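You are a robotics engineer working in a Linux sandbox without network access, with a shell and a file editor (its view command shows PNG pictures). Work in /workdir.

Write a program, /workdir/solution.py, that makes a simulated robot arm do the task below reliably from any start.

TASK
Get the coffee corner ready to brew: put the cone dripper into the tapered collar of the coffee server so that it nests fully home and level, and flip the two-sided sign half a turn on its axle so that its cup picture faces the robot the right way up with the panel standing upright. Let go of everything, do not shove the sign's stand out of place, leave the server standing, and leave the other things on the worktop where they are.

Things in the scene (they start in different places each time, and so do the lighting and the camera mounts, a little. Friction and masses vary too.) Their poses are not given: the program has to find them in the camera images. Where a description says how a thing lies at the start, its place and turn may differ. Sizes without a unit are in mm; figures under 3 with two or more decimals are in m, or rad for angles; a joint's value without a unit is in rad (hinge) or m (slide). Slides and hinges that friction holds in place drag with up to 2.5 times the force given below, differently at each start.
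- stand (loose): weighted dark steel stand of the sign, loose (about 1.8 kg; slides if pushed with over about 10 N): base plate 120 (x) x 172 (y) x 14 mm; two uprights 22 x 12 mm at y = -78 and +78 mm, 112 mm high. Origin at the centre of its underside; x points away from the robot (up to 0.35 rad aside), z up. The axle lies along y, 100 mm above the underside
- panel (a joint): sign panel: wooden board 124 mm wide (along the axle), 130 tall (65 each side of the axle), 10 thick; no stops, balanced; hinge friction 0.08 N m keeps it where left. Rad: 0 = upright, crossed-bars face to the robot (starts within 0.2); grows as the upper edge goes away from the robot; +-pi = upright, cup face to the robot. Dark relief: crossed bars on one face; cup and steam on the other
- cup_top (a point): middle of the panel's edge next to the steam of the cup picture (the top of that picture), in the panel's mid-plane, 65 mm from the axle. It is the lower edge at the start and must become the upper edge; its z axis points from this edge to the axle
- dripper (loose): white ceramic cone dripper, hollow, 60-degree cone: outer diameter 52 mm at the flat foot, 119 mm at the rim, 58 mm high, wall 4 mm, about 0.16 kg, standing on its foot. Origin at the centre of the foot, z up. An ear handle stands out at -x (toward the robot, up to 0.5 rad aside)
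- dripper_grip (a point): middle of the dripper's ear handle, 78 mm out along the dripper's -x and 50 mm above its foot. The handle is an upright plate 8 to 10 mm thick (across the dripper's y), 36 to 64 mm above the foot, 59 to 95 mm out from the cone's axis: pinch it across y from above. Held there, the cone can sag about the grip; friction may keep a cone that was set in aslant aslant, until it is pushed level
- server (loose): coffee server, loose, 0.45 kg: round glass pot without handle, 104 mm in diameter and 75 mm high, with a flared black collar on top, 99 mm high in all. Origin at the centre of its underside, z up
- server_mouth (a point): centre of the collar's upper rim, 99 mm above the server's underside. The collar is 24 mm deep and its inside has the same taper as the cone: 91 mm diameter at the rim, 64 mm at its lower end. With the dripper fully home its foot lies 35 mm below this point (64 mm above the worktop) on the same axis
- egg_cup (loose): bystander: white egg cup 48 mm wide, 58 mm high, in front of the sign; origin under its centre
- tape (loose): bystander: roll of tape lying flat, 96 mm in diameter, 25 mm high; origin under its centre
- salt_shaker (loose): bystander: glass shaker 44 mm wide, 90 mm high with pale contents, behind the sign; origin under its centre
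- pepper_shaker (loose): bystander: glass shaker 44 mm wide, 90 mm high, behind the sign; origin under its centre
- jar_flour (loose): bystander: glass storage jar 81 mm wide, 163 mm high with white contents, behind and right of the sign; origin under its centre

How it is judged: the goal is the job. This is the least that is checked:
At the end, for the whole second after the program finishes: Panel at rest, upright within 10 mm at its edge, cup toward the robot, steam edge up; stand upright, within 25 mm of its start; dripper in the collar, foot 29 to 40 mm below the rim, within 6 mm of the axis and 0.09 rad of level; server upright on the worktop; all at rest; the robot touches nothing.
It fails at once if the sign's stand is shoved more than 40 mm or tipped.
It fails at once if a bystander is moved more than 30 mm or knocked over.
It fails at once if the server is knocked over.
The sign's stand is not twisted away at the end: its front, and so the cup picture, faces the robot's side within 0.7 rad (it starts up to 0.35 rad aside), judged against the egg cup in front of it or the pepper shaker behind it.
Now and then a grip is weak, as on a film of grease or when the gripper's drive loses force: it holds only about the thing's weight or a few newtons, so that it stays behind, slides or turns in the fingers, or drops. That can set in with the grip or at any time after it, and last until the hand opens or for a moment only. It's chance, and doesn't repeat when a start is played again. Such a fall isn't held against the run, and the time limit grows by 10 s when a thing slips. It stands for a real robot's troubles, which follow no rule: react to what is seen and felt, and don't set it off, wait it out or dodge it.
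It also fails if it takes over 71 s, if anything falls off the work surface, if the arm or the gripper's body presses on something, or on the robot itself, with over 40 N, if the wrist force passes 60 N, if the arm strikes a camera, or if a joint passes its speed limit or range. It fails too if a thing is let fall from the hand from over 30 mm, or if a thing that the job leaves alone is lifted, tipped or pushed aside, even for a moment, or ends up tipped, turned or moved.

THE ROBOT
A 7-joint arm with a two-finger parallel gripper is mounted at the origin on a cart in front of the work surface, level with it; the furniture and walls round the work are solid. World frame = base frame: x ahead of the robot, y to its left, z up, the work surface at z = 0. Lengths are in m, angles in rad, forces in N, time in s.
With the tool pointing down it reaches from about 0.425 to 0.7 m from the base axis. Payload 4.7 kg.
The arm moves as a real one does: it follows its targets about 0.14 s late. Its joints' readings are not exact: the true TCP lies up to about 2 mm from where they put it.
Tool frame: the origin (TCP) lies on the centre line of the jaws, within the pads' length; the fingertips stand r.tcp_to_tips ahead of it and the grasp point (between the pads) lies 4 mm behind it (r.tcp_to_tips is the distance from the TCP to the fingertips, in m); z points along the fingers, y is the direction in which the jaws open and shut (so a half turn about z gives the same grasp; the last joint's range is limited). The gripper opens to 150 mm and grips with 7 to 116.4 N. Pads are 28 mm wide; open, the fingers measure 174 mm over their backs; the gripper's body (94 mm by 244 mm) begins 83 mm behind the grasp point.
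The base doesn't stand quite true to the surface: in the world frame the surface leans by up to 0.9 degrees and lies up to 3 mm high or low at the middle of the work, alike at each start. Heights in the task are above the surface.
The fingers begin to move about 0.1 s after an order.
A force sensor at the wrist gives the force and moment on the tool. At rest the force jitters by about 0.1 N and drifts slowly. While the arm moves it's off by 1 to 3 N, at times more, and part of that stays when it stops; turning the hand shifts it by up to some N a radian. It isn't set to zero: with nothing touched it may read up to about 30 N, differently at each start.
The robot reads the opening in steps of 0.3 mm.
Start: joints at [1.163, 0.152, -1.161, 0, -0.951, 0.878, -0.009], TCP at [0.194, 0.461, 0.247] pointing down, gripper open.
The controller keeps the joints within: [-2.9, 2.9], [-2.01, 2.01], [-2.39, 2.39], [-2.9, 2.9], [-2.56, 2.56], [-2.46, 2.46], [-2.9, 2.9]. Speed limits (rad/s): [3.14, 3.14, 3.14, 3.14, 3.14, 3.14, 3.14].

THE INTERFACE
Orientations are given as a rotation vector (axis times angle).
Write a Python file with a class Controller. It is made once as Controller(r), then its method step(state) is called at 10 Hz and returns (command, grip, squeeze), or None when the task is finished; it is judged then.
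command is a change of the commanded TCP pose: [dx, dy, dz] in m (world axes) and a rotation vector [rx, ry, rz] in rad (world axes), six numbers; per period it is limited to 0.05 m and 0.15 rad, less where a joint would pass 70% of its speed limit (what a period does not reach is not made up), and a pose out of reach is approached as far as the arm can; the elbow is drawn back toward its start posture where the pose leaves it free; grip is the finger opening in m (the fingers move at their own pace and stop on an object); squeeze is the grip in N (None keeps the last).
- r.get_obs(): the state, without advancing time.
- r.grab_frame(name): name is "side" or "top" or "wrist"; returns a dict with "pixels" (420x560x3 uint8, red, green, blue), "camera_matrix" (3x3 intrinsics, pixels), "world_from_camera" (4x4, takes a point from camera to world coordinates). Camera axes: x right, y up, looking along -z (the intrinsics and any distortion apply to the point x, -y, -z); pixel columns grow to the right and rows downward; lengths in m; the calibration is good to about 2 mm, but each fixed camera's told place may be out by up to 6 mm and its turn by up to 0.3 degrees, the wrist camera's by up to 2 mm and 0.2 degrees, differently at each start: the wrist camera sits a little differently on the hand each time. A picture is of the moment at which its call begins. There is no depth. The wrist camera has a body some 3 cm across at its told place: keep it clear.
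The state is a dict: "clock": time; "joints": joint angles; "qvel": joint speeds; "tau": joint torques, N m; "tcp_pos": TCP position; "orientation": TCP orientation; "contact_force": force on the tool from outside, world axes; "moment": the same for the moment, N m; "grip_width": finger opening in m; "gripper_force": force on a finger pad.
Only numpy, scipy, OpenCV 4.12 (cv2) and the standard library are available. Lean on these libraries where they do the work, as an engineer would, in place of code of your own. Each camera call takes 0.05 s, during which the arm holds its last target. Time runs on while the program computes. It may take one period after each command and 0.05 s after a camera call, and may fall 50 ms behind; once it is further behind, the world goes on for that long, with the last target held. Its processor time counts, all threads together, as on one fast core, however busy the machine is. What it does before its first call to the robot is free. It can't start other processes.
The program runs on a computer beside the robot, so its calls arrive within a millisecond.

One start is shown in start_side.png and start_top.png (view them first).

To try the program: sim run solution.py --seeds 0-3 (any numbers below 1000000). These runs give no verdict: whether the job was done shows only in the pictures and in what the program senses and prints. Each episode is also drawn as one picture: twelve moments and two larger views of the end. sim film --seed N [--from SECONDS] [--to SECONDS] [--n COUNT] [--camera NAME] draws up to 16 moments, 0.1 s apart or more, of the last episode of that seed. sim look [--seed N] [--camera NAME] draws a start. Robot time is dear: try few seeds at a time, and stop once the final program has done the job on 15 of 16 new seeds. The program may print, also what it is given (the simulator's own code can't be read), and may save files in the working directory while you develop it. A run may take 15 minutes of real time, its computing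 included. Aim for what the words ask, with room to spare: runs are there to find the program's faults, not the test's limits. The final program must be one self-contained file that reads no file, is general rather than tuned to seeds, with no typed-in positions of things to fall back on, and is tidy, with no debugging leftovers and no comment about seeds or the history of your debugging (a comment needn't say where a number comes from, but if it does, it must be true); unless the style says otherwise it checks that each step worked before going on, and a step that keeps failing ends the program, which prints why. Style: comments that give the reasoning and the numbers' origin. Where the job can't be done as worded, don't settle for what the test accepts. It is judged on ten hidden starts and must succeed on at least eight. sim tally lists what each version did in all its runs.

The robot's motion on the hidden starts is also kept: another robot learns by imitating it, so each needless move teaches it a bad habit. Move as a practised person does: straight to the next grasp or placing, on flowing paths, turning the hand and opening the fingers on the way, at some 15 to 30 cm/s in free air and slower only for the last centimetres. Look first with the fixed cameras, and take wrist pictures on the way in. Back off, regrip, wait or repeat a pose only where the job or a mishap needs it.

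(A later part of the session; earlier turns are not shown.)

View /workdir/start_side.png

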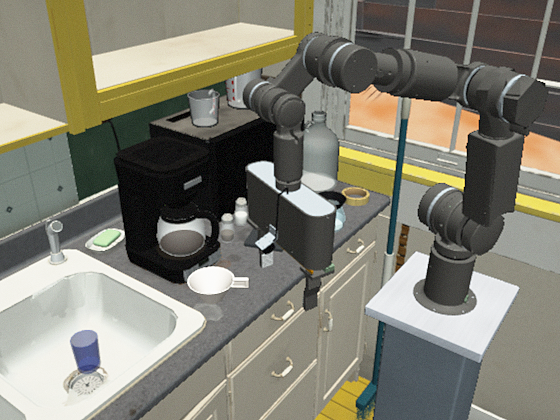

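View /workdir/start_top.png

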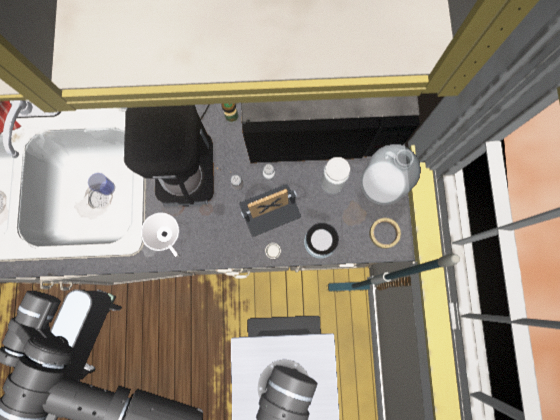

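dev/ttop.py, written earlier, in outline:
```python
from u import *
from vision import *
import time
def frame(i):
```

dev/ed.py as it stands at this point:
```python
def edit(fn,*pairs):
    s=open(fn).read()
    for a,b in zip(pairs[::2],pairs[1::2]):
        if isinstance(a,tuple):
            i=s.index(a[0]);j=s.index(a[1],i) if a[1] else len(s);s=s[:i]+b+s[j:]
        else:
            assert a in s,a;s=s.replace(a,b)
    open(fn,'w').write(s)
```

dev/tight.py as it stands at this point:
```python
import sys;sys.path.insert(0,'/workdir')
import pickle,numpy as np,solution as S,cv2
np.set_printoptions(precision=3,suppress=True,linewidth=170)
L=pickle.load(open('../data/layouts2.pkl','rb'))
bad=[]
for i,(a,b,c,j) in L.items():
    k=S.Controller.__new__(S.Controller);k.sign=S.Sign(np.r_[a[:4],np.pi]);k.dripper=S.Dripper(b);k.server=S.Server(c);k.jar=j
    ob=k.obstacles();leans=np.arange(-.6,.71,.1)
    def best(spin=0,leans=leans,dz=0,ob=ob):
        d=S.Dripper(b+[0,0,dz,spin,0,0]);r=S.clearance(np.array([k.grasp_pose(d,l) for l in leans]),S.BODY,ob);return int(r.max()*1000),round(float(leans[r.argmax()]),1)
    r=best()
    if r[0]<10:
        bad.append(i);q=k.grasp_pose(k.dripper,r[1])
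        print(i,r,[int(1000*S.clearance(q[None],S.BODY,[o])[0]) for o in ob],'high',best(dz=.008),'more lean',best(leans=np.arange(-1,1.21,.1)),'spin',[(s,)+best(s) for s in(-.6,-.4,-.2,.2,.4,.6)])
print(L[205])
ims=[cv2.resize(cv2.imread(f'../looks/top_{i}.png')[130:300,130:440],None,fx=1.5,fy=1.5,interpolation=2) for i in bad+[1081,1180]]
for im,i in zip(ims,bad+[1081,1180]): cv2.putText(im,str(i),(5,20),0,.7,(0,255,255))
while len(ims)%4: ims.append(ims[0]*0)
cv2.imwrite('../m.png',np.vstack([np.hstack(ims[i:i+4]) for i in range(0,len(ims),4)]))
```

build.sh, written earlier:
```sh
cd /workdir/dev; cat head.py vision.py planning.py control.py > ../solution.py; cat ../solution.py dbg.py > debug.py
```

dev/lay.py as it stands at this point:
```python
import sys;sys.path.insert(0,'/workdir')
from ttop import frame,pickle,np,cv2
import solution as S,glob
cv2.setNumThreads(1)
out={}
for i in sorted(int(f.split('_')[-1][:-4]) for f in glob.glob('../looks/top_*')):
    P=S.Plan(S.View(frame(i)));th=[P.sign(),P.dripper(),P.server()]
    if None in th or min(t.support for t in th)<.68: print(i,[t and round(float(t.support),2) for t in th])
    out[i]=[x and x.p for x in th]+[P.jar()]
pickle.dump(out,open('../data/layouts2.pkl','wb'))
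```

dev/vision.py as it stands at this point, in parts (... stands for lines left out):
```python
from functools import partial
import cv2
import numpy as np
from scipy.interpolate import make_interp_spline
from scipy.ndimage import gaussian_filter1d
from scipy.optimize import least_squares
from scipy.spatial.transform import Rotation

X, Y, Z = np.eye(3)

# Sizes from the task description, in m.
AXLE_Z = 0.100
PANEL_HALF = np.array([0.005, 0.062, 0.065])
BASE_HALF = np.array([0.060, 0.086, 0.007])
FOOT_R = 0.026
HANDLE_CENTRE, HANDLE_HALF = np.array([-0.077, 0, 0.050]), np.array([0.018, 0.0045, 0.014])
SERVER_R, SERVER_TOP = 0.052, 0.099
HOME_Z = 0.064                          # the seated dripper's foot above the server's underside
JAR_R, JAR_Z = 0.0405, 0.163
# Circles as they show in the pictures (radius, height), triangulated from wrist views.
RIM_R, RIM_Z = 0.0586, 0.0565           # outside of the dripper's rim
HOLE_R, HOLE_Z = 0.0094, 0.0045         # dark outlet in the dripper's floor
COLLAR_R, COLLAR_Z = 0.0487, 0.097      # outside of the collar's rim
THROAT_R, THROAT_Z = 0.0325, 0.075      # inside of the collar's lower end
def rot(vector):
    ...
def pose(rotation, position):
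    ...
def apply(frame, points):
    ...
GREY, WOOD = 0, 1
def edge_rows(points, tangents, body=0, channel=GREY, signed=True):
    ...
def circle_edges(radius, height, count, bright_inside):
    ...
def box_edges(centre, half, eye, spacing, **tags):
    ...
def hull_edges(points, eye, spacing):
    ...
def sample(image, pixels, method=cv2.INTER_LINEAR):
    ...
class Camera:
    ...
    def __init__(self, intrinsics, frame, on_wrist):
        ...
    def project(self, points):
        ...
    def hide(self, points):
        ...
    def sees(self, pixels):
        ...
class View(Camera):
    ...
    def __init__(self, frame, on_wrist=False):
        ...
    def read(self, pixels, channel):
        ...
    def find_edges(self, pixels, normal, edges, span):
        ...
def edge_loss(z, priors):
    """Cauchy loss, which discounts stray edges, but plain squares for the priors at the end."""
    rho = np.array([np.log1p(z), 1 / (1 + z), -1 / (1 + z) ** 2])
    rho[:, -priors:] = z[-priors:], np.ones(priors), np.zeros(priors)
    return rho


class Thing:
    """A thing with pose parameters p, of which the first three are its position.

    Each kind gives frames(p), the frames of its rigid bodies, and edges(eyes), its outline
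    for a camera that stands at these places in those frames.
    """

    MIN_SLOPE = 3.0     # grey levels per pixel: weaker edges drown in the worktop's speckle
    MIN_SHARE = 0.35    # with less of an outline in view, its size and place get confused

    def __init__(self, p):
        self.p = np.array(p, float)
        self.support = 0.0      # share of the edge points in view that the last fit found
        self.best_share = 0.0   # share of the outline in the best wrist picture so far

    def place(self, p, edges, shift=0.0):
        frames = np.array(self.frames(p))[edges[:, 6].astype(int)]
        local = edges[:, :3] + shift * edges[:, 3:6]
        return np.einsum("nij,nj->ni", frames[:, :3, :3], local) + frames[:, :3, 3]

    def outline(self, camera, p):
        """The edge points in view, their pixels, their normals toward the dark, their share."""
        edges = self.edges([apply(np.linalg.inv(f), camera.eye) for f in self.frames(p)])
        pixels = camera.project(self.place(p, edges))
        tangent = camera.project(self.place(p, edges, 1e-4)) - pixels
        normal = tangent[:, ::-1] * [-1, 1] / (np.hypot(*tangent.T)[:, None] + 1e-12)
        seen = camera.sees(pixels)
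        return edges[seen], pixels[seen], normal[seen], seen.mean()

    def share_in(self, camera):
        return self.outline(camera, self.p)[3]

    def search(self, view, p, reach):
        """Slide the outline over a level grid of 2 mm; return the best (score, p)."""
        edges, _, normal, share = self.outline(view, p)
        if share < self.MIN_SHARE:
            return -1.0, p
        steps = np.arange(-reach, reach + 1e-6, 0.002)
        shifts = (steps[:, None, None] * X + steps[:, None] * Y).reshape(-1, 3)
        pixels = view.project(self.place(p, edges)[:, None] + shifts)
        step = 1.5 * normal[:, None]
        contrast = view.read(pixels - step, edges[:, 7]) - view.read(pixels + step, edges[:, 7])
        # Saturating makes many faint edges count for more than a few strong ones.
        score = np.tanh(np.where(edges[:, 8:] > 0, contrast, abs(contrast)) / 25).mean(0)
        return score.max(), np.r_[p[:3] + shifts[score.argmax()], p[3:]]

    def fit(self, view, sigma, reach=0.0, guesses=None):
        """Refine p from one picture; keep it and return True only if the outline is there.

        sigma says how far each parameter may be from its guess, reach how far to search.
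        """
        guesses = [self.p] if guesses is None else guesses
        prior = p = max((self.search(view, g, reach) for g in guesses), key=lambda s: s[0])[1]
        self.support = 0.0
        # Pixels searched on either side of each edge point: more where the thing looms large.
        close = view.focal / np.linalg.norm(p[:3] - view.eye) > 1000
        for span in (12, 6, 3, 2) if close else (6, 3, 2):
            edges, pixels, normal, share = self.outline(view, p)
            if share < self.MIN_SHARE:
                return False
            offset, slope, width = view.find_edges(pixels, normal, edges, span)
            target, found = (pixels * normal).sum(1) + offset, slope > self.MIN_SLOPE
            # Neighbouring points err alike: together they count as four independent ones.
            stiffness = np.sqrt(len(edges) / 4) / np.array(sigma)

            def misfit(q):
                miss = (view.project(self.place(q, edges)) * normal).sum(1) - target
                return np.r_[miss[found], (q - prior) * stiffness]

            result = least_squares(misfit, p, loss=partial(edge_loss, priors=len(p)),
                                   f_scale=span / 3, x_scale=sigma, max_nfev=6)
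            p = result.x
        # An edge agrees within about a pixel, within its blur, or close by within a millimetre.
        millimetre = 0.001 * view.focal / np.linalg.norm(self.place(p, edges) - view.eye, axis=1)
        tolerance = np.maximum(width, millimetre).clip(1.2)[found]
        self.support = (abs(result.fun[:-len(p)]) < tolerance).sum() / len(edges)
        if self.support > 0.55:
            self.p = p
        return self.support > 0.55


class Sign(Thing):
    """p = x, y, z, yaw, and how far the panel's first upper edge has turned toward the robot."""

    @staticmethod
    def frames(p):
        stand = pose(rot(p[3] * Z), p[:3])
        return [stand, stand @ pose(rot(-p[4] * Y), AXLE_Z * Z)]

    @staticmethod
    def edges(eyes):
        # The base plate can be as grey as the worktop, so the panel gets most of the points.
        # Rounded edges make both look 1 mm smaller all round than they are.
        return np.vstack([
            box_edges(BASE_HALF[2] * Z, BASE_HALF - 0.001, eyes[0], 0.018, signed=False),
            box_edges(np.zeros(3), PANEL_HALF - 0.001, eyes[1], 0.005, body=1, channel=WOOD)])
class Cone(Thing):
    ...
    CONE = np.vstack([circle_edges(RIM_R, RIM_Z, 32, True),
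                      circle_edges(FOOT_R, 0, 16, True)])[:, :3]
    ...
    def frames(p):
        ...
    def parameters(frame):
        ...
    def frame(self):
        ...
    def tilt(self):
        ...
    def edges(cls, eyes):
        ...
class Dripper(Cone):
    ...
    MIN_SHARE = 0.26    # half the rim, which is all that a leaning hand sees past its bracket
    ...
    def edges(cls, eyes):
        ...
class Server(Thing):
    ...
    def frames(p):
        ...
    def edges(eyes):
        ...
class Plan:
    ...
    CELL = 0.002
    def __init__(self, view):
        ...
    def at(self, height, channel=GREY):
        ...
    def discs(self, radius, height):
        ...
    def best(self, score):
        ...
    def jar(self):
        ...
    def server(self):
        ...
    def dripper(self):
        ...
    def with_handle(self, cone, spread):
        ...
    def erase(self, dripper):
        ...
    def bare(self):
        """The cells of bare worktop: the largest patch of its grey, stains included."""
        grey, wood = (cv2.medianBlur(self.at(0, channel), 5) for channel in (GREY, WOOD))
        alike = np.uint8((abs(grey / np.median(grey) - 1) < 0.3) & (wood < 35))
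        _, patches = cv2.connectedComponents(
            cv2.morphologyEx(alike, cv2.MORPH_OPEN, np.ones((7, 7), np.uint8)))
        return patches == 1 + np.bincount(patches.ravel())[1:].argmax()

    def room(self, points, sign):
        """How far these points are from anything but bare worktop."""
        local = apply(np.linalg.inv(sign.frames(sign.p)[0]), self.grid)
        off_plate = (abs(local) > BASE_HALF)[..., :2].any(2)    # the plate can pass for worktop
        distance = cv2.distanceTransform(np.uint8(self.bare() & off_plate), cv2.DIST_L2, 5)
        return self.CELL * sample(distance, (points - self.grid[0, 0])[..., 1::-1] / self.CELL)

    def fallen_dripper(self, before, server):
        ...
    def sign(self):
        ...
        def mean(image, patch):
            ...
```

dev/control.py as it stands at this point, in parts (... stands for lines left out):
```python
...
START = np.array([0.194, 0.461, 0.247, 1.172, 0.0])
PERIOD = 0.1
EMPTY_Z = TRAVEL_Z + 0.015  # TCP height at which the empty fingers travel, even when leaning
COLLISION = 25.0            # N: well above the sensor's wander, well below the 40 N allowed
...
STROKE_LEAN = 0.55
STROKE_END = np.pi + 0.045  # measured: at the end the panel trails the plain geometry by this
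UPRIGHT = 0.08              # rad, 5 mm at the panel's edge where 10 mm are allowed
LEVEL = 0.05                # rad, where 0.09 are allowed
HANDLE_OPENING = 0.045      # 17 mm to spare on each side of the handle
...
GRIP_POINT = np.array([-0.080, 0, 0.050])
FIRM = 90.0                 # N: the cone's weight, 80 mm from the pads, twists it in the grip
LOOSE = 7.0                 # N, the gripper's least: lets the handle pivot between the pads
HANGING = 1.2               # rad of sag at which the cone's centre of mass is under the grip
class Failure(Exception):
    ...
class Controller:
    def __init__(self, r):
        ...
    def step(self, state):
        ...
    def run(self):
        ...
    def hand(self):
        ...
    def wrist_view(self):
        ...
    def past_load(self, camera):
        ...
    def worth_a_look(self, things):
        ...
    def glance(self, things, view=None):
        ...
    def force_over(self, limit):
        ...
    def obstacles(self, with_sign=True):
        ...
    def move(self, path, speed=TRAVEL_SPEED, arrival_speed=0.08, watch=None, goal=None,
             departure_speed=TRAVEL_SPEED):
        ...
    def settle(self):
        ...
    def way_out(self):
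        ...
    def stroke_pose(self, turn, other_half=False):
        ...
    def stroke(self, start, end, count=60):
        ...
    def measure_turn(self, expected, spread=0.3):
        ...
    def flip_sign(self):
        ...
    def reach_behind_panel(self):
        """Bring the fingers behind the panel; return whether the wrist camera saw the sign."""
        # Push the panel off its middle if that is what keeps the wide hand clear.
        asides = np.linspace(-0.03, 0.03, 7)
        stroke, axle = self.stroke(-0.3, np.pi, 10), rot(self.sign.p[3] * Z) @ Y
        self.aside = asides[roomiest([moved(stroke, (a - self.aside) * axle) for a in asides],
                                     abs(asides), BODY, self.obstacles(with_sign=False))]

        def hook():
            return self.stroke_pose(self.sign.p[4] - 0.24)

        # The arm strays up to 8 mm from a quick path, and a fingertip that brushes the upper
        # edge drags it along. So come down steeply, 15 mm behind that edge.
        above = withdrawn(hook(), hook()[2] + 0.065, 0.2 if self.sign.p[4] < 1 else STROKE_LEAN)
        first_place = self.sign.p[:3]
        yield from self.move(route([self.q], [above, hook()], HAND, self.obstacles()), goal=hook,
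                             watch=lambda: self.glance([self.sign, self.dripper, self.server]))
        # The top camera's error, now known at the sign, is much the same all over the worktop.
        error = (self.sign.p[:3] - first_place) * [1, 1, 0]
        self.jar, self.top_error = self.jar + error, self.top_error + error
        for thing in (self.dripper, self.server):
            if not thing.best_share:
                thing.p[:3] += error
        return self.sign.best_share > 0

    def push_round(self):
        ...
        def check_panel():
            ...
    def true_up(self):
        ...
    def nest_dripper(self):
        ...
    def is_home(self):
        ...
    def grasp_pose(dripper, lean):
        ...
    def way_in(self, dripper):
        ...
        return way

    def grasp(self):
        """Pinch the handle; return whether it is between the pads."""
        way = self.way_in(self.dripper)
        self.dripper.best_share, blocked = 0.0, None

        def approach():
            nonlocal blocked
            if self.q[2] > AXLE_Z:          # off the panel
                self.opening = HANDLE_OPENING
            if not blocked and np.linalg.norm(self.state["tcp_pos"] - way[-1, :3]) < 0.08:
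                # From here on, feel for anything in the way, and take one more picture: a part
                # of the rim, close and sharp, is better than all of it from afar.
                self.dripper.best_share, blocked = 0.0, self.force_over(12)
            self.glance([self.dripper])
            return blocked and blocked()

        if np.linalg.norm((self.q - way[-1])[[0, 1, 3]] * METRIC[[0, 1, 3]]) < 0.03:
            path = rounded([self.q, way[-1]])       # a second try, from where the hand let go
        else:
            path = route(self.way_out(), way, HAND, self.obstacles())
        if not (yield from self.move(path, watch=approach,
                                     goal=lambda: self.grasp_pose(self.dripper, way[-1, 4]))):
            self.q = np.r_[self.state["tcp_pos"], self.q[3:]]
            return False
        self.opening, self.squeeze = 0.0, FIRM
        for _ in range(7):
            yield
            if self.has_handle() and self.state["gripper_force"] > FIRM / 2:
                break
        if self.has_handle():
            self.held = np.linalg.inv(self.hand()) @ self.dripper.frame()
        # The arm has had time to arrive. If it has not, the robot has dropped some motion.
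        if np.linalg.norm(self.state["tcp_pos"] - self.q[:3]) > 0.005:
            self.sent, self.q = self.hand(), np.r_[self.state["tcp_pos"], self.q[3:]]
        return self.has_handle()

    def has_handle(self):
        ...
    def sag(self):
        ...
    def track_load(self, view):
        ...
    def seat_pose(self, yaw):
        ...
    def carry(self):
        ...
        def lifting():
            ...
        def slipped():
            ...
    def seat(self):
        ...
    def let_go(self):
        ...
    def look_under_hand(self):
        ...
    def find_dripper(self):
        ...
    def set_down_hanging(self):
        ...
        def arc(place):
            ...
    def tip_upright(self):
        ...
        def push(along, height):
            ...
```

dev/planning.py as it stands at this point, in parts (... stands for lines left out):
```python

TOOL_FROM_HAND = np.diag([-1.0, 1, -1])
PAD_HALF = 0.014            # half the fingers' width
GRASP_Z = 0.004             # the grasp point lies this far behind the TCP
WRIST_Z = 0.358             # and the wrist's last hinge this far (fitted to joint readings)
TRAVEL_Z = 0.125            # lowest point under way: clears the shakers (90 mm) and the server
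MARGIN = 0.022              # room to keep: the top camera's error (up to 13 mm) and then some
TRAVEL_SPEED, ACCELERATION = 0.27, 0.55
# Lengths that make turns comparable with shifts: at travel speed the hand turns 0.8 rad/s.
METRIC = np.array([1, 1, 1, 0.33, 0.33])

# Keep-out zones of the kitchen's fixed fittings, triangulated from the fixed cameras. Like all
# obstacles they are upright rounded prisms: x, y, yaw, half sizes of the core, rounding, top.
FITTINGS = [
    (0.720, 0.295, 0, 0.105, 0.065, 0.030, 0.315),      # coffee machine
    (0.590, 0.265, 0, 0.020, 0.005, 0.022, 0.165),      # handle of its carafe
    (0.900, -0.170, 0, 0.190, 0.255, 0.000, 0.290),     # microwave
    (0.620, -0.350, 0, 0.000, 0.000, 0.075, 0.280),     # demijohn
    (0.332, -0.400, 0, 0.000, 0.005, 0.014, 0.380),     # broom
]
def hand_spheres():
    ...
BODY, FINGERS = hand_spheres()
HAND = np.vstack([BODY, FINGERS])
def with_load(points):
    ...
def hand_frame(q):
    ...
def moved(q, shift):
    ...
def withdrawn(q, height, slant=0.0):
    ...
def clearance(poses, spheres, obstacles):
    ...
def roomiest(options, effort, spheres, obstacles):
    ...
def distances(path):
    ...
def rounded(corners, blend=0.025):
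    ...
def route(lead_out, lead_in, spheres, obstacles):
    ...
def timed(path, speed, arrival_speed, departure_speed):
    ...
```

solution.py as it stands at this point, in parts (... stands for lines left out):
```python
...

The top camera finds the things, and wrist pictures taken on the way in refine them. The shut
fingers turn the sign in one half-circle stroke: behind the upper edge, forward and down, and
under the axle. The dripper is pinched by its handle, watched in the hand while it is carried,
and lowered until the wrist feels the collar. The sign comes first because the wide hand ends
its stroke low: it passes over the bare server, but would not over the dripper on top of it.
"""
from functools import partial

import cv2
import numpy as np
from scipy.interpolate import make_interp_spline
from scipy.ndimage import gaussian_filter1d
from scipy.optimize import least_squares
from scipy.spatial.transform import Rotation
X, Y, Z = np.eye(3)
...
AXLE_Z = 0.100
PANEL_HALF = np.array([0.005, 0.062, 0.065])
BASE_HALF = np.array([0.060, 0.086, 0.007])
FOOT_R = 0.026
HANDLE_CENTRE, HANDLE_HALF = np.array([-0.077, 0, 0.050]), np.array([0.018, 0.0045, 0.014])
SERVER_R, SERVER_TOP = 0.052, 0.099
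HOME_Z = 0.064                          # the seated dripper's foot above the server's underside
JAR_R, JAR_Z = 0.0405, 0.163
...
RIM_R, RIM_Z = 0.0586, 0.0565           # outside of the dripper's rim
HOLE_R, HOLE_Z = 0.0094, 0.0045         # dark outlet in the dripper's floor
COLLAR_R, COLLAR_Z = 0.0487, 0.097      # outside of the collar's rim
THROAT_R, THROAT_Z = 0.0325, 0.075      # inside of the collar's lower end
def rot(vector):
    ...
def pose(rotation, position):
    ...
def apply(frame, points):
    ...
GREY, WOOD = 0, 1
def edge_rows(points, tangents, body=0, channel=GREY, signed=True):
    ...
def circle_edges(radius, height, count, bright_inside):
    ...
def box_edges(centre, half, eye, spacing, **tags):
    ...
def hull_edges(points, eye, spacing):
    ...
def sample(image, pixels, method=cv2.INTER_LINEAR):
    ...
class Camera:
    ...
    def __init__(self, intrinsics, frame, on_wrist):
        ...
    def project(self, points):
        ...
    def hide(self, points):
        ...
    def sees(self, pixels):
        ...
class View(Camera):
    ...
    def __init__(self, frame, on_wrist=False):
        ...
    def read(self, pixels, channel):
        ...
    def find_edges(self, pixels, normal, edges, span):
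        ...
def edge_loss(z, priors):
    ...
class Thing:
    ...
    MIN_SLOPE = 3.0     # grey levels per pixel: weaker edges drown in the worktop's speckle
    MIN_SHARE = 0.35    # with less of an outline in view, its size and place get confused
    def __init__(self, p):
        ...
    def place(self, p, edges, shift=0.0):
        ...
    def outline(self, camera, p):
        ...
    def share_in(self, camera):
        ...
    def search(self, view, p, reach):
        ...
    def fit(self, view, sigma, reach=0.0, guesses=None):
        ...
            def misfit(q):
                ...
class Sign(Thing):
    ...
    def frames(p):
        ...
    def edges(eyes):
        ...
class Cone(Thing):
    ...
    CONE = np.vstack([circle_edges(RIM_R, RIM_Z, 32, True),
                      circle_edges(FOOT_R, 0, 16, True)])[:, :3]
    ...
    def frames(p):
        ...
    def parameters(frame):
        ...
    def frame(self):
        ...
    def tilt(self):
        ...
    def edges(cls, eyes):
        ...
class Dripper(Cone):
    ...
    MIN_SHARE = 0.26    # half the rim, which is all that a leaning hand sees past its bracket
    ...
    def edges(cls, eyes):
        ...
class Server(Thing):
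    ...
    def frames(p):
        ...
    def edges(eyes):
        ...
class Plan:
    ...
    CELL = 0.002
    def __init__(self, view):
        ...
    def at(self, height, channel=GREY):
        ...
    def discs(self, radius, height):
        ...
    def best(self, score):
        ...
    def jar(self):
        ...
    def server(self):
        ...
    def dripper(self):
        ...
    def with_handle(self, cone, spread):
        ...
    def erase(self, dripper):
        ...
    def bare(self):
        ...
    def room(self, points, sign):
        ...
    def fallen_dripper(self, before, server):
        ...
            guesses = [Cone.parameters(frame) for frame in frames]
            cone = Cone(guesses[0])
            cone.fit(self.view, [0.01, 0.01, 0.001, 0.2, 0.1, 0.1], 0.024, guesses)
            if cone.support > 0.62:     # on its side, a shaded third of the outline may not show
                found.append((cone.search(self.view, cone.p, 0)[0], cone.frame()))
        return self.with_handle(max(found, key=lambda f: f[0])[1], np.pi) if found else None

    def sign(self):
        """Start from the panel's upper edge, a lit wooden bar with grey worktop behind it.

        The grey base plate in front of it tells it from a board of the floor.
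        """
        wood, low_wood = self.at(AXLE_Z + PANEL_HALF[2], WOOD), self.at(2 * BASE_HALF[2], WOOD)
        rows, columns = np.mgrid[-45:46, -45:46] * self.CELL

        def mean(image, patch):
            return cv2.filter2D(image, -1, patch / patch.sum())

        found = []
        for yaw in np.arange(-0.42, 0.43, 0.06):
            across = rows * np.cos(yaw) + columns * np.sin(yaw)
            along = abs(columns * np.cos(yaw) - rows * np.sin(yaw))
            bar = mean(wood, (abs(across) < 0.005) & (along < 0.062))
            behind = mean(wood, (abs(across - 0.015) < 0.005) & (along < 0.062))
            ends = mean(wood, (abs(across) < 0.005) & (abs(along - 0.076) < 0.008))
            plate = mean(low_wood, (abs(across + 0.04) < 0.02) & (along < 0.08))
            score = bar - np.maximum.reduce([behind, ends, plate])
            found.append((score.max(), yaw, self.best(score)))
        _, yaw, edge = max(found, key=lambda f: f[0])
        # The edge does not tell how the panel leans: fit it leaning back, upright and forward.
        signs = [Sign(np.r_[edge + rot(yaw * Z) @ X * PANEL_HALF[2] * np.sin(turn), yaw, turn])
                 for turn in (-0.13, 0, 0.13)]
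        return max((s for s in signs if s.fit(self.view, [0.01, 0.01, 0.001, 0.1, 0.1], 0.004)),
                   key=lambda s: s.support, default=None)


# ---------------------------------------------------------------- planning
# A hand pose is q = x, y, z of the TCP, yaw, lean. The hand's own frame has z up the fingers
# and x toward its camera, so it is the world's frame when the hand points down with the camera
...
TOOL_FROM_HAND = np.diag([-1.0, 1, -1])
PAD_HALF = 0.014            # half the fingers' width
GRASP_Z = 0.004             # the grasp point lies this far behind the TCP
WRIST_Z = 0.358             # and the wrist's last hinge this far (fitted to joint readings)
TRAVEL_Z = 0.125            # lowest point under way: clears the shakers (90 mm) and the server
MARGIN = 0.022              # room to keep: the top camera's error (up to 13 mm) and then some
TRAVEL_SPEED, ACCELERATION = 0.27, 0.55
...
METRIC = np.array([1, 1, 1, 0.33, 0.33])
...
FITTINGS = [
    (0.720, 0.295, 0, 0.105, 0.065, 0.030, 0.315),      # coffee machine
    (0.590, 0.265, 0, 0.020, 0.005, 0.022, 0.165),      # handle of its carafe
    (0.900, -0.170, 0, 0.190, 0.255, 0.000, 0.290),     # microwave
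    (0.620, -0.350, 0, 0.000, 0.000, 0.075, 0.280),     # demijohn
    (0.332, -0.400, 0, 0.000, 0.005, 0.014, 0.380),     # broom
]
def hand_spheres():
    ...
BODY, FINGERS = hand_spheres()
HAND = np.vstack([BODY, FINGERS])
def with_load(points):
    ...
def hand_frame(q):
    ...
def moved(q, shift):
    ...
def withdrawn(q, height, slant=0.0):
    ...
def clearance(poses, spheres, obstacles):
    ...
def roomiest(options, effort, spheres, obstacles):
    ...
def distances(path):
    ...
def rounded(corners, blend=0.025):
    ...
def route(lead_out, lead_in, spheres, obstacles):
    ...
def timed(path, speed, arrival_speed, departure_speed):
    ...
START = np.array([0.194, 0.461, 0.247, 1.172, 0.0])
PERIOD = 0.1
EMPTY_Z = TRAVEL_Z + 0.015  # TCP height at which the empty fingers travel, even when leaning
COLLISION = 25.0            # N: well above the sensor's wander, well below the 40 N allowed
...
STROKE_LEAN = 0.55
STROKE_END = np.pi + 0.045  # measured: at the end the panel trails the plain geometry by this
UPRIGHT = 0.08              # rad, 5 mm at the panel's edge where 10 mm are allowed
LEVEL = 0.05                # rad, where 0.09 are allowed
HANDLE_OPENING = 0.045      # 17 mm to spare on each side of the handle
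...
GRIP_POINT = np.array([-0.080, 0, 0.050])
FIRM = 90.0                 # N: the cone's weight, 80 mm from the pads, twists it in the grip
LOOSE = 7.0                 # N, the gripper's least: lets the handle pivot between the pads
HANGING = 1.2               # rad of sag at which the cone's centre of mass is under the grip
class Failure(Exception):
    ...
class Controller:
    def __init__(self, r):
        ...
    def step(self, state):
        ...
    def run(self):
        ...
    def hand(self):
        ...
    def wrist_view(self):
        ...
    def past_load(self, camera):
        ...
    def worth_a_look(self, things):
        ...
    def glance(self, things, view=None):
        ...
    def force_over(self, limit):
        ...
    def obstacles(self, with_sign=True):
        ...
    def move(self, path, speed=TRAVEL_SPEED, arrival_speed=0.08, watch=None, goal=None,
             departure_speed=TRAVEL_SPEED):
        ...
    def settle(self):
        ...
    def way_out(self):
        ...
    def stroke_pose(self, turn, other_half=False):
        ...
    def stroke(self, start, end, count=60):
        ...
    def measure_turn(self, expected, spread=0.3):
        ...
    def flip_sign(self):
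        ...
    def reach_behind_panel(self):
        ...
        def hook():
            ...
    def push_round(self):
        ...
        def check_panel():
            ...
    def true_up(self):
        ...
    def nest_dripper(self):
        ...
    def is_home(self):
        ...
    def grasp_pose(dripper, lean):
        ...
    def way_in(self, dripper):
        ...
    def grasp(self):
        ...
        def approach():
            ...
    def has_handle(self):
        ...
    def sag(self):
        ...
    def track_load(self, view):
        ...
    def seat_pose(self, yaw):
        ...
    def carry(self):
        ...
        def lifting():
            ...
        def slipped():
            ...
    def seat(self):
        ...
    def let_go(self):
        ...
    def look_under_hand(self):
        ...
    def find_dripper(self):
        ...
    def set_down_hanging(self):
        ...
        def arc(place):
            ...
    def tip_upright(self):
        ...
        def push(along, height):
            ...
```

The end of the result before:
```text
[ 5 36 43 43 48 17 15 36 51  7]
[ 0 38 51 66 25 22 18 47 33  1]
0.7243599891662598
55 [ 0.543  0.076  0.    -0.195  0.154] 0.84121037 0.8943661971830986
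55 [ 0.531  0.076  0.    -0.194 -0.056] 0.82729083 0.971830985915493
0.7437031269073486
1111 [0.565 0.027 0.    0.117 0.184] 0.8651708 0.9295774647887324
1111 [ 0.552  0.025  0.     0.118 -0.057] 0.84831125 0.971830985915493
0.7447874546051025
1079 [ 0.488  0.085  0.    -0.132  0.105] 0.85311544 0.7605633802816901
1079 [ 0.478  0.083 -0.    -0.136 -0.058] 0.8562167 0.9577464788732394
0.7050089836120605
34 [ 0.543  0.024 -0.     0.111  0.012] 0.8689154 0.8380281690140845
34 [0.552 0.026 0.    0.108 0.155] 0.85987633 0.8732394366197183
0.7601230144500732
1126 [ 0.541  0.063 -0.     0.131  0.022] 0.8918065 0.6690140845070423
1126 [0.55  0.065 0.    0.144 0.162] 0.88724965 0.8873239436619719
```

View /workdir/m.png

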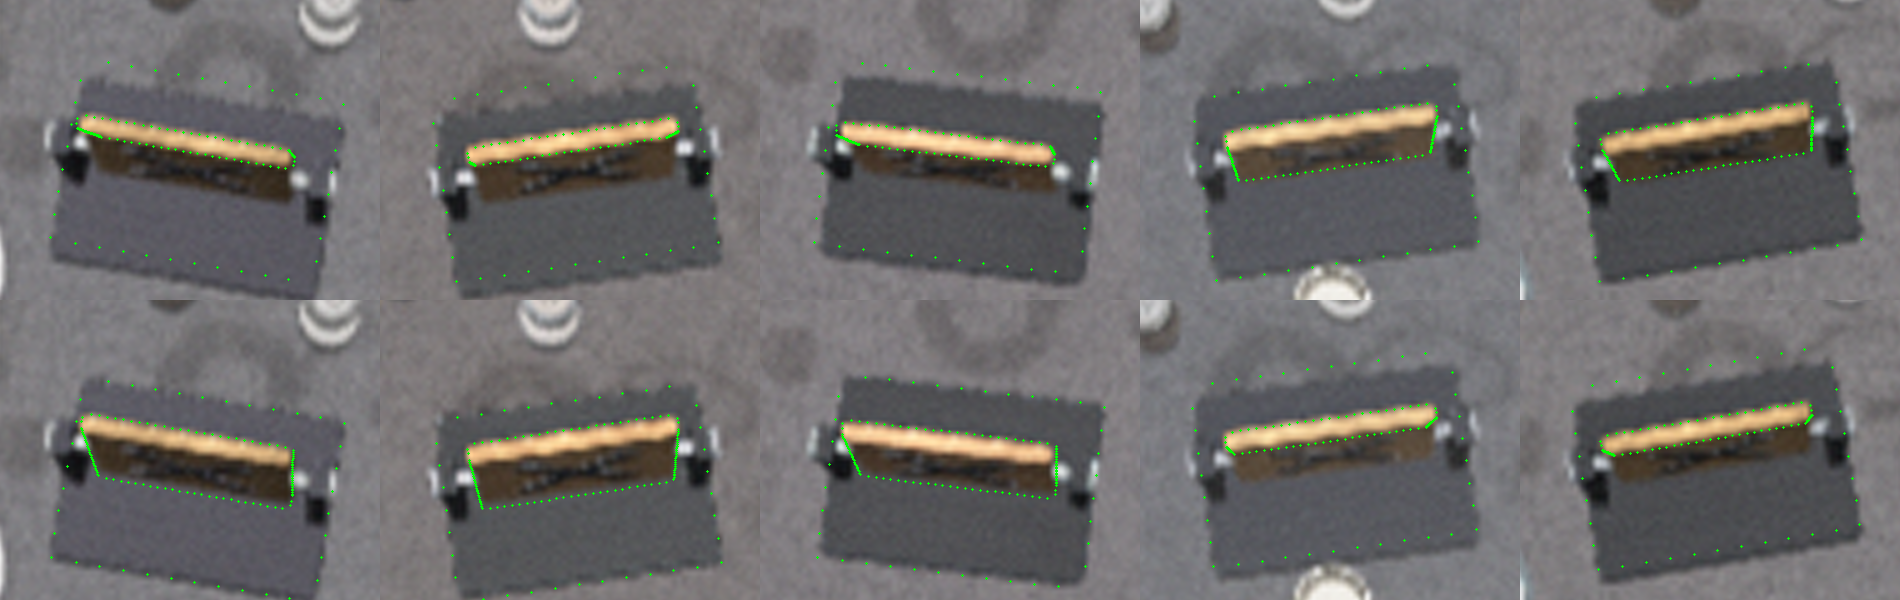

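```bash
cd /workdir/dev; cat > t4.py <<'E'
import sys;sys.path.insert(0,'/workdir')
import pickle,numpy as np,cv2,glob,os,time,solution as S
cv2.setNumThreads(1);np.set_printoptions(precision=3,suppress=True,linewidth=170)
if not os.path.exists('/tmp/gt.pkl'):
    G={}
    for f in glob.glob('../data/r*.pkl'):
        try: L=pickle.load(open(f,'rb'))
        except Exception: continue
        g=[x for x in L.get('fits',[]) if x[2]=='Sign' and x[3] and x[0]<3.5]
        if len(g)>1: G[tuple(g[0][5][:2].round(2))]=([fr for n,t,fr in L['frames'] if n=='top'][0],g[0][5],g[-1][5])
    from ttop import frame
    pickle.dump((G,{i:frame(i) for i in pickle.load(open('/tmp/old.pkl','rb'))}),open('/tmp/gt.pkl','wb'))
G,F=pickle.load(open('/tmp/gt.pkl','rb'))
def variant(f,mode):
    v=S.View(f);P=S.Plan(v);t=time.process_time();s=P.sign();t=time.process_time()-t
    g,w=v.channels
    out=[s]
    for ch in (w.clip(None,45),100*w/(g+20)):
        v.channels=(g,ch);e=s.p[:3]-S.rot(s.p[3]*S.Z)@S.X*.065*np.sin(s.p[4])
        gs=[np.r_[e+S.rot(s.p[3]*S.Z)@S.X*.065*np.sin(u),s.p[3],u] for u in np.linspace(-.2,.2,9)]
        z=S.Sign(gs[0]);z.fit(v,[.01,.01,.001,.1,.1],.004,gs);out.append(z)
    return out,t
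for f,a,b in G.values():
    o,t=variant(f,0);print('%.2f true %.2f old %.2f'%(t,b[4],a[4]-b[4]),np.array([z.p[4]-b[4] for z in o]),np.array([z.support for z in o]))
for i in (55,1111,1079,34,1126,1081,1180,1159): o,t=variant(F[i],0);print(i,np.array([z.p[4] for z in o]),np.array([z.support for z in o]))
E
OMP_NUM_THREADS=1 OPENBLAS_NUM_THREADS=1 python3 t4.py
```

```text
0.62 true 0.07 old 0.07 [0.0628 0.0232 0.0154] [0.9085 0.9296 0.8944]
0.67 true -0.19 old -0.01 [ 0.0075 -0.0203 -0.0184] [0.9155 0.9155 0.9155]
0.66 true -0.15 old -0.01 [-0.0034 -0.0258 -0.016 ] [0.9155 0.9155 0.9155]
0.66 true -0.18 old -0.01 [ 0.0035 -0.018  -0.0154] [0.9225 0.9225 0.9225]
0.66 true -0.04 old -0.01 [-0.0288 -0.0202 -0.0205] [1.     0.9789 0.9859]
0.66 true 0.19 old 0.02 [-0.0684  0.0303  0.028 ] [0.9718 0.9859 0.9859]
0.65 true -0.07 old 0.00 [-0.0183 -0.0167 -0.0114] [0.9296 0.9225 0.9225]
0.67 true 0.04 old -0.01 [-0.0179 -0.0234 -0.0176] [0.9859 0.9789 0.9648]
0.67 true 0.10 old 0.01 [-0.037  -0.0126 -0.009 ] [0.9648 0.9789 0.9789]
0.53 true 0.01 old -0.02 [-0.0606 -0.0273 -0.0255] [0.9437 0.9789 0.9789]
0.54 true 0.16 old 0.03 [0.0154 0.0054 0.0162] [0.9648 0.9577 0.9577]
0.53 true -0.15 old -0.00 [ 0.0033 -0.0086 -0.0073] [0.9718 0.9789 0.9718]
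0.54 true 0.09 old 0.03 [0.0335 0.0091 0.0065] [0.9155 0.9789 0.9789]
0.52 true -0.07 old -0.02 [-0.0246 -0.0243 -0.0213] [0.9859 0.9789 0.9648]
0.51 true -0.11 old -0.01 [-0.0127 -0.0295 -0.0273] [0.9718 0.9789 0.9789]
0.52 true 0.14 old 0.00 [-0.0018 -0.0118 -0.0229] [0.9859 0.993  0.993 ]
0.56 true -0.07 old -0.01 [-0.0192 -0.0203 -0.0185] [0.9789 0.9789 0.9789]
0.53 true -0.03 old 0.00 [-0.0362 -0.0144 -0.0171] [0.9507 0.993  0.9718]
0.50 true -0.03 old -0.01 [-0.0331 -0.0233 -0.0193] [0.9789 0.9859 0.9859]
0.52 true -0.09 old -0.02 [-0.0387 -0.0514 -0.0474] [0.9718 0.9789 0.9859]
0.54 true 0.05 old -0.01 [-0.0223 -0.0167 -0.0151] [0.9789 0.9789 0.9718]
0.54 true 0.11 old 0.02 [-0.0419  0.0429  0.0385] [0.9859 0.9859 0.9859]
55 [-0.0563 -0.0386 -0.0312] [0.9577 0.9789 0.9296]
1111 [-0.0568 -0.0382 -0.0331] [0.9507 0.993  0.993 ]
1079 [-0.0577 -0.0358 -0.0348] [0.9577 0.9789 0.9789]
34 [ 0.1546 -0.0089 -0.0054] [0.8873 0.9718 0.9718]
1126 [0.1625 0.0091 0.0115] [0.8803 0.993  0.9859]
1081 [-0.1597 -0.1787 -0.1682] [0.9718 0.9648 0.9577]
1180 [0.058  0.0653 0.0693] [0.993  0.9789 0.9648]
1159 [-0.0678 -0.0316 -0.0164] [0.831  0.9718 0.9859]
```

```bash
cd /workdir/dev; python3 - <<'E'
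from ed import edit
edit('vision.py',
('    def sign(self):',None),
'''    def sign(self):
        """Start from the panel's upper edge, a lit wooden bar with grey worktop behind it."""
        wood = self.at(AXLE_Z + PANEL_HALF[2], WOOD)
        # The grey base plate in front of it tells it from a board of the floor.
        front = self.view.project(self.grid + [-0.04, 0, 2 * BASE_HALF[2]])
        above_plate = wood - cv2.blur(sample(self.view.channels[WOOD], front), (71, 19))
        rows, columns = np.mgrid[-45:46, -45:46] * self.CELL
        found = []
        for yaw in np.arange(-0.42, 0.43, 0.06):
            across = rows * np.cos(yaw) + columns * np.sin(yaw)
            along = abs(columns * np.cos(yaw) - rows * np.sin(yaw))
            bar = (abs(across) < 0.005) & (along < 0.062)
            behind = (abs(across - 0.015) < 0.005) & (along < 0.062)
            ends = (abs(across) < 0.005) & (abs(along - 0.076) < 0.008)
            score = np.minimum(*(cv2.filter2D(wood, -1, bar / bar.sum() - grey / grey.sum())
                                 for grey in (behind, ends))).clip(None, above_plate)
            found.append((score.max(), yaw, self.best(score)))
        _, yaw, edge = max(found, key=lambda f: f[0])
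        guesses = [np.r_[edge + rot(yaw * Z) @ X * PANEL_HALF[2] * np.sin(turn), yaw, turn]
                   for turn in np.linspace(-0.2, 0.2, 9)]
        # Seen nearly edge-on, the step from the lit edge to the shaded face would pass for the
        # outline. Dividing the colour by the brightness takes that step away.
        sign, view = Sign(guesses[0]), copy(self.view)
        view.channels = view.channels[GREY], 100 * view.channels[WOOD] / (view.channels[GREY] + 20)
        return sign if sign.fit(view, [0.01, 0.01, 0.001, 0.1, 0.1], 0.004, guesses) else None

''')
E
grep -n "^from functools" head.py vision.py; sed -i 's/^from functools import partial/from copy import copy\nfrom functools import partial/' head.py vision.py; sh build.sh; head -16 ../solution.py | tail -9
cat > lay.py <<'E'
import sys;sys.path.insert(0,'/workdir')
import pickle,numpy as np,cv2,solution as S
from multiprocessing import Pool
cv2.setNumThreads(1)
G,F=pickle.load(open('/tmp/gt.pkl','rb'))
def one(i):
    P=S.Plan(S.View(F[i]));th=[P.sign(),P.dripper(),P.server()]
    if None in th or min(t.support for t in th)<.8: print(i,[t and round(float(t.support),2) for t in th])
    return i,[x and x.p for x in th]+[P.jar()]
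out=dict(Pool(4).map(one,F))
pickle.dump(out,open('../data/layouts2.pkl','wb'))
print(np.histogram([v[0][4] for v in out.values()],np.arange(-.25,.26,.05))[0]);print(np.percentile([v[0] for v in out.values()],[0,100],axis=0).round(3))
E
nproc; OMP_NUM_THREADS=1 OPENBLAS_NUM_THREADS=1 python3 lay.py
```

```text
vision.py:1:from functools import partial
"""
from copy import copy
from functools import partial

import cv2
import numpy as np
from scipy.interpolate import make_interp_spline
from scipy.ndimage import gaussian_filter1d
from scipy.optimize import least_squares
4
1081 [None, 0.95, 1.0]
1137 [0.78, 0.91, 1.0]
Traceback (most recent call last):
  File "/workdir/dev/lay.py", line 12, in <module>
    print(np.histogram([v[0][4] for v in out.values()],np.arange(-.25,.26,.05))[0]);print(np.percentile([v[0] for v in out.values()],[0,100],axis=0).round(3))
                        ~~~~^^^
TypeError: 'NoneType' object is not subscriptable
```

```bash
cd /workdir/dev; cat > t5.py <<'E'
import sys;sys.path.insert(0,'/workdir')
import pickle,numpy as np,cv2,solution as S
G,F=pickle.load(open('/tmp/gt.pkl','rb'))
P=S.Plan(S.View(F[1081]));b=P.best;sc=[]
P.best=lambda s:(sc.append(s),b(s))[1]
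P.sign();s=np.max(sc,0);print(b(s),s.max(),s[100:].max())
w=P.at(.165,1);l=P.at(.014,1)
cv2.imwrite('../m.png',np.vstack([np.hstack([w*2,l*2]),np.hstack([s*4,P.at(.165)])]).clip(0,255).astype(np.uint8))
E
python3 t5.py
```

View /workdir/m.png

```text
[ 0.346 -0.172  0.   ] 66.634125 59.20947
```

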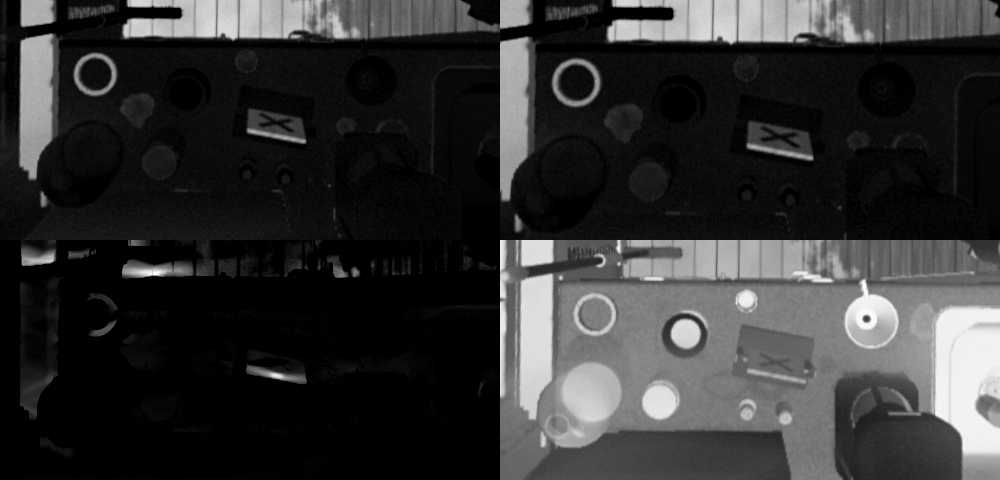

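```bash
cd /workdir/dev; python3 - <<'E'
from ed import edit
edit('vision.py',
('        # The grey base plate in front','        rows, columns = np.mgrid[-45'),
'''        # Unlike a board of the floor, it has little else of that colour within 10 cm.
        around = cv2.blur(wood, (101, 101))
''',
'''(behind, ends))).clip(None, above_plate)''','''(behind, ends))) - around''')
E
sh build.sh; python3 t5.py; OMP_NUM_THREADS=1 OPENBLAS_NUM_THREADS=1 python3 lay.py
```

```text
[0.55 0.07 0.  ] 49.96542 49.96542
1137 [0.78, 0.91, 1.0]
[11 36 42 43 55 31 20 34 17 12]
[[ 0.439 -0.065 -0.    -0.357 -0.222]
 [ 0.63   0.162  0.     0.353  0.222]]
```

```bash
cd /workdir/dev; cp control.py /tmp/control_before_spin.py; python3 - <<'E'
from ed import edit
edit('control.py',
('    @staticmethod\n    def grasp_pose','        def approach():'),
'''    def grasp_pose(self, lean, spin):
        """The hand pose at the handle, once the dripper has spun this far about its axis."""
        frame = self.dripper.frame() @ pose(rot(spin * Z), 0)
        q = np.r_[apply(frame, GRIP_POINT), np.arctan2(-frame[0, 1], frame[1, 1]), lean]
        return moved(q, -GRASP_Z * hand_frame(q)[:3, 2])

    def way_in(self):
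        """Poses down to the handle, the spin that they assume, and the opening that they need.

        The way is a little aslant, so that the fingers near the rim only at its slow end, and the
        wide hand leans as little as keeps it clear. Where no lean will do, it comes down turned
        and wide open: one closing finger then spins the cone on its foot into line with the pads.
        """
        leans, obstacles, found = np.arange(-0.6, 0.61, 0.1), self.obstacles(), []
        # Beyond 0.6 rad the handle's tip would slide past the pad.
        for spin in sorted(np.arange(-6, 7) / 10, key=abs):
            grasps = [self.grasp_pose(lean, spin) for lean in leans]
            ways = [np.linspace(withdrawn(q, max(EMPTY_Z, q[2] + 0.05), max(0.2 + q[4] / 2, 0)),
                                q, 3) for q in grasps]
            way = ways[roomiest(ways, 0.1 * abs(leans), BODY, obstacles)]
            room, opening = clearance(way, BODY, obstacles).min(), HANDLE_OPENING
            if spin:        # 12 mm to spare at the tip; and the fingers need bare worktop
                opening = 2 * (HANDLE_REACH * abs(np.sin(spin)) + HANDLE_HALF[1] + 0.012)
                backs = apply(hand_frame(way[-1]), np.outer([-1, 1], (opening / 2 + 0.006) * Y))
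                room = min(room, self.plan.room(backs[None], self.sign).min() - PAD_HALF)
            found.append((room, way, spin, opening))
            if room > 0.008:
                break
        room, *best = max(found, key=lambda f: f[0])
        if room < NO_ROOM:
            raise Failure("there is no room for the hand at the dripper's handle")
        return best

    def grasp(self):
        """Pinch the handle; return whether it is between the pads."""
        way, spin, opening = self.way_in()
        self.dripper.best_share, blocked = 0.0, None

''',
'''                self.opening = HANDLE_OPENING
            if not blocked''','''                self.opening = opening
            if not blocked''',
'''self.grasp_pose(self.dripper, way[-1, 4])''','''self.grasp_pose(way[-1, 4], spin)''',
'''        self.opening, self.squeeze = 0.0, FIRM
        for _ in range(7):
''','''        self.opening, self.squeeze = 0.0, FIRM
        self.dripper.p[3] += spin
        for _ in range(4 + int(opening / 0.012)):       # they close by over 12 mm a period
''',
'''        self.aside = asides[roomiest([moved(stroke, (a - self.aside) * axle) for a in asides],
                                     abs(asides), BODY, self.obstacles(with_sign=False))]
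''','''        strokes = [moved(stroke, (aside - self.aside) * axle) for aside in asides]
        best = roomiest(strokes, abs(asides), BODY, self.obstacles(with_sign=False))
        if clearance(strokes[best], BODY, self.obstacles(with_sign=False)).min() < NO_ROOM:
            raise Failure("there is no room for the hand in front of the sign")
        self.aside = asides[best]
''')
edit('planning.py','''TRAVEL_SPEED, ACC''','''NO_ROOM = -0.010            # a deeper overlap is hardly down to that error
TRAVEL_SPEED, ACC''')
edit('vision.py','FOOT_R = 0.026\n','FOOT_R, HANDLE_REACH = 0.026, 0.095\n')
E
sh build.sh; cat > tight.py <<'E'
import sys;sys.path.insert(0,'/workdir')
import pickle,numpy as np,solution as S,cv2,time
cv2.setNumThreads(1)
L=pickle.load(open('../data/layouts2.pkl','rb'));G,F=pickle.load(open('/tmp/gt.pkl','rb'))
for i,(a,b,c,j) in L.items():
    k=S.Controller.__new__(S.Controller);k.sign=S.Sign(np.r_[a[:4],np.pi]);k.dripper=S.Dripper(b);k.server=S.Server(c);k.jar=j
    k.plan=S.Plan(S.View(F[i]));k.plan.erase(k.dripper);t=time.time()
    try: way,spin,op=k.way_in()
    except S.Failure as e: print(i,e);continue
    r=S.clearance(way,S.BODY,k.obstacles()).min()
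    if spin or r<.012:
        backs = S.apply(S.hand_frame(way[-1]), np.outer([-1, 1], (op / 2 + 0.006) * S.Y))
        print(i,'%.2fs'%(time.time()-t),way[-1].round(2),spin,round(op,3),round(r,3),k.plan.room(backs[None],k.sign)-.014)
E
OMP_NUM_THREADS=1 python3 tight.py
```

```text
74 0.00s [ 0.37 -0.32  0.05 -0.1  -0.3 ] 0.0 0.045 0.009 [[-3.1829942e-03 -2.6837923e-05]]
77 0.21s [ 0.53 -0.13  0.05  0.71 -0.4 ] 0.3 0.089 0.016 [[0.015875   0.10110176]]
205 0.24s [ 0.54 -0.04  0.05 -0.52  0.2 ] -0.4 0.107 0.008 [[0.035      0.02708237]]
1004 there is no room for the hand at the dripper's handle
1136 0.11s [ 0.48 -0.18  0.05  0.83 -0.1 ] -0.2 0.071 0.018 [[0.09573694 0.06725001]]
1147 there is no room for the hand at the dripper's handle
1181 0.04s [ 0.42 -0.14  0.05 -0.52 -0.5 ] -0.1 0.052 0.008 [[0.0089375  0.01867878]]
```

```bash
cd /workdir/dev; python3 - <<'E'
from ed import edit
edit('control.py',
('            if spin:        # 12 mm','            found.append((room'),
'''            if spin:
                # Open 12 mm past the handle's tip. Out there the fingers may meet small things.
                opening = 2 * (HANDLE_REACH * abs(np.sin(spin)) + HANDLE_HALF[1] + 0.012)
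                fingers = FINGERS * [1, opening / 2 / FINGERS[:, 1].max(), 1, 1]
                tips = apply(hand_frame(way[-1]), fingers[:, :3] * Y)[None]
                room = min(room, clearance(way, fingers, obstacles).min(),
                           self.plan.room(tips, self.sign, over_plate=True).min() - PAD_HALF)
''')
edit('vision.py',
('    def room(self','        return self.CELL * sample'),
'''    def room(self, points, sign, over_plate=False):
        """How far these points are from anything but bare worktop (or the sign's low plate)."""
        local = apply(np.linalg.inv(sign.frames(sign.p)[0]), self.grid)
        plate = (abs(local) < BASE_HALF + 0.01)[..., :2].all(2)     # it can pass for worktop
        free = np.where(plate, over_plate, self.bare())
        distance = cv2.distanceTransform(np.uint8(free), cv2.DIST_L2, 5)
''')
E
sh build.sh; OMP_NUM_THREADS=1 python3 tight.py; cd ..; sim run dev/debug.py --seeds 205,1004
```

```text
74 0.00s [ 0.37 -0.32  0.05 -0.1  -0.3 ] 0.0 0.045 0.009 [[-3.1829942e-03 -2.6837923e-05]]
77 0.30s [ 0.52 -0.07  0.05 -0.09  0.6 ] -0.5 0.124 0.009 [[ 0.06189709 -0.00180794]]
205 0.24s [ 0.54 -0.04  0.05 -0.52  0.2 ] -0.4 0.107 0.008 [[0.02395988 0.01829434]]
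1004 0.31s [ 0.52 -0.04  0.05 -0.54 -0.3 ] -0.5 0.124 0.011 [[-0.014      0.0100625]]
1136 0.10s [ 0.48 -0.18  0.05  0.83 -0.1 ] -0.2 0.071 0.018 [[0.09573694 0.06725001]]
1147 0.41s [ 0.54 -0.02  0.05 -0.98 -0.4 ] -0.5 0.124 0.001 [[-0.014       0.01391231]]
1181 0.04s [ 0.42 -0.14  0.05 -0.52 -0.5 ] -0.1 0.052 0.008 [[0.0089375 0.010125 ]]
seed 205: ran (16.98 s, 0.83 s of it while the program computed)
  peaks (forces smoothed over 0.04 s; joint_speed as a share of its limit): {'wrist_N': 8.89, 'joint_speed': 0.38}
  printed:
    Done: the panel is 0.012 rad from upright, the dripper 0.008 rad from level and 37 mm deep.
    /workdir/data/r18659392.pkl
    sign [ 0.4705  0.0489 -0.0015 -0.2141  3.1532] moved [ 0.0003 -0.0006 -0.0015  0.0035] sup 0.82 aside 0.0 frames 29 failed []
    later [3.154, 3.165, 3.149]
    dripper-server [0.0008 0.0008 0.062 ] tilt 0.008 share 1.00
seed 1004: ran (16.13 s, 0.58 s of it while the program computed)
  peaks (forces smoothed over 0.04 s; joint_speed as a share of its limit): {'wrist_N': 9.28, 'joint_speed': 0.35}
  printed:
    Done: the panel is 0.026 rad from upright, the dripper 0.012 rad from level and 33 mm deep.
    /workdir/data/r11051919.pkl
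    sign [ 0.4506 -0.0623 -0.0016 -0.0781  3.1152] moved [-0.0006  0.0009 -0.0016  0.0047] sup 0.82 aside 0.0 frames 27 failed []
    later [3.122, 3.132, 3.126]
    dripper-server [ 0.0017 -0.0009  0.066 ] tilt 0.012 share 0.93
seed 205 drawn, picture: /workdir/pics/film_58_205.png
seed 1004 drawn, picture: /workdir/pics/film_58_1004.png
2 run
```

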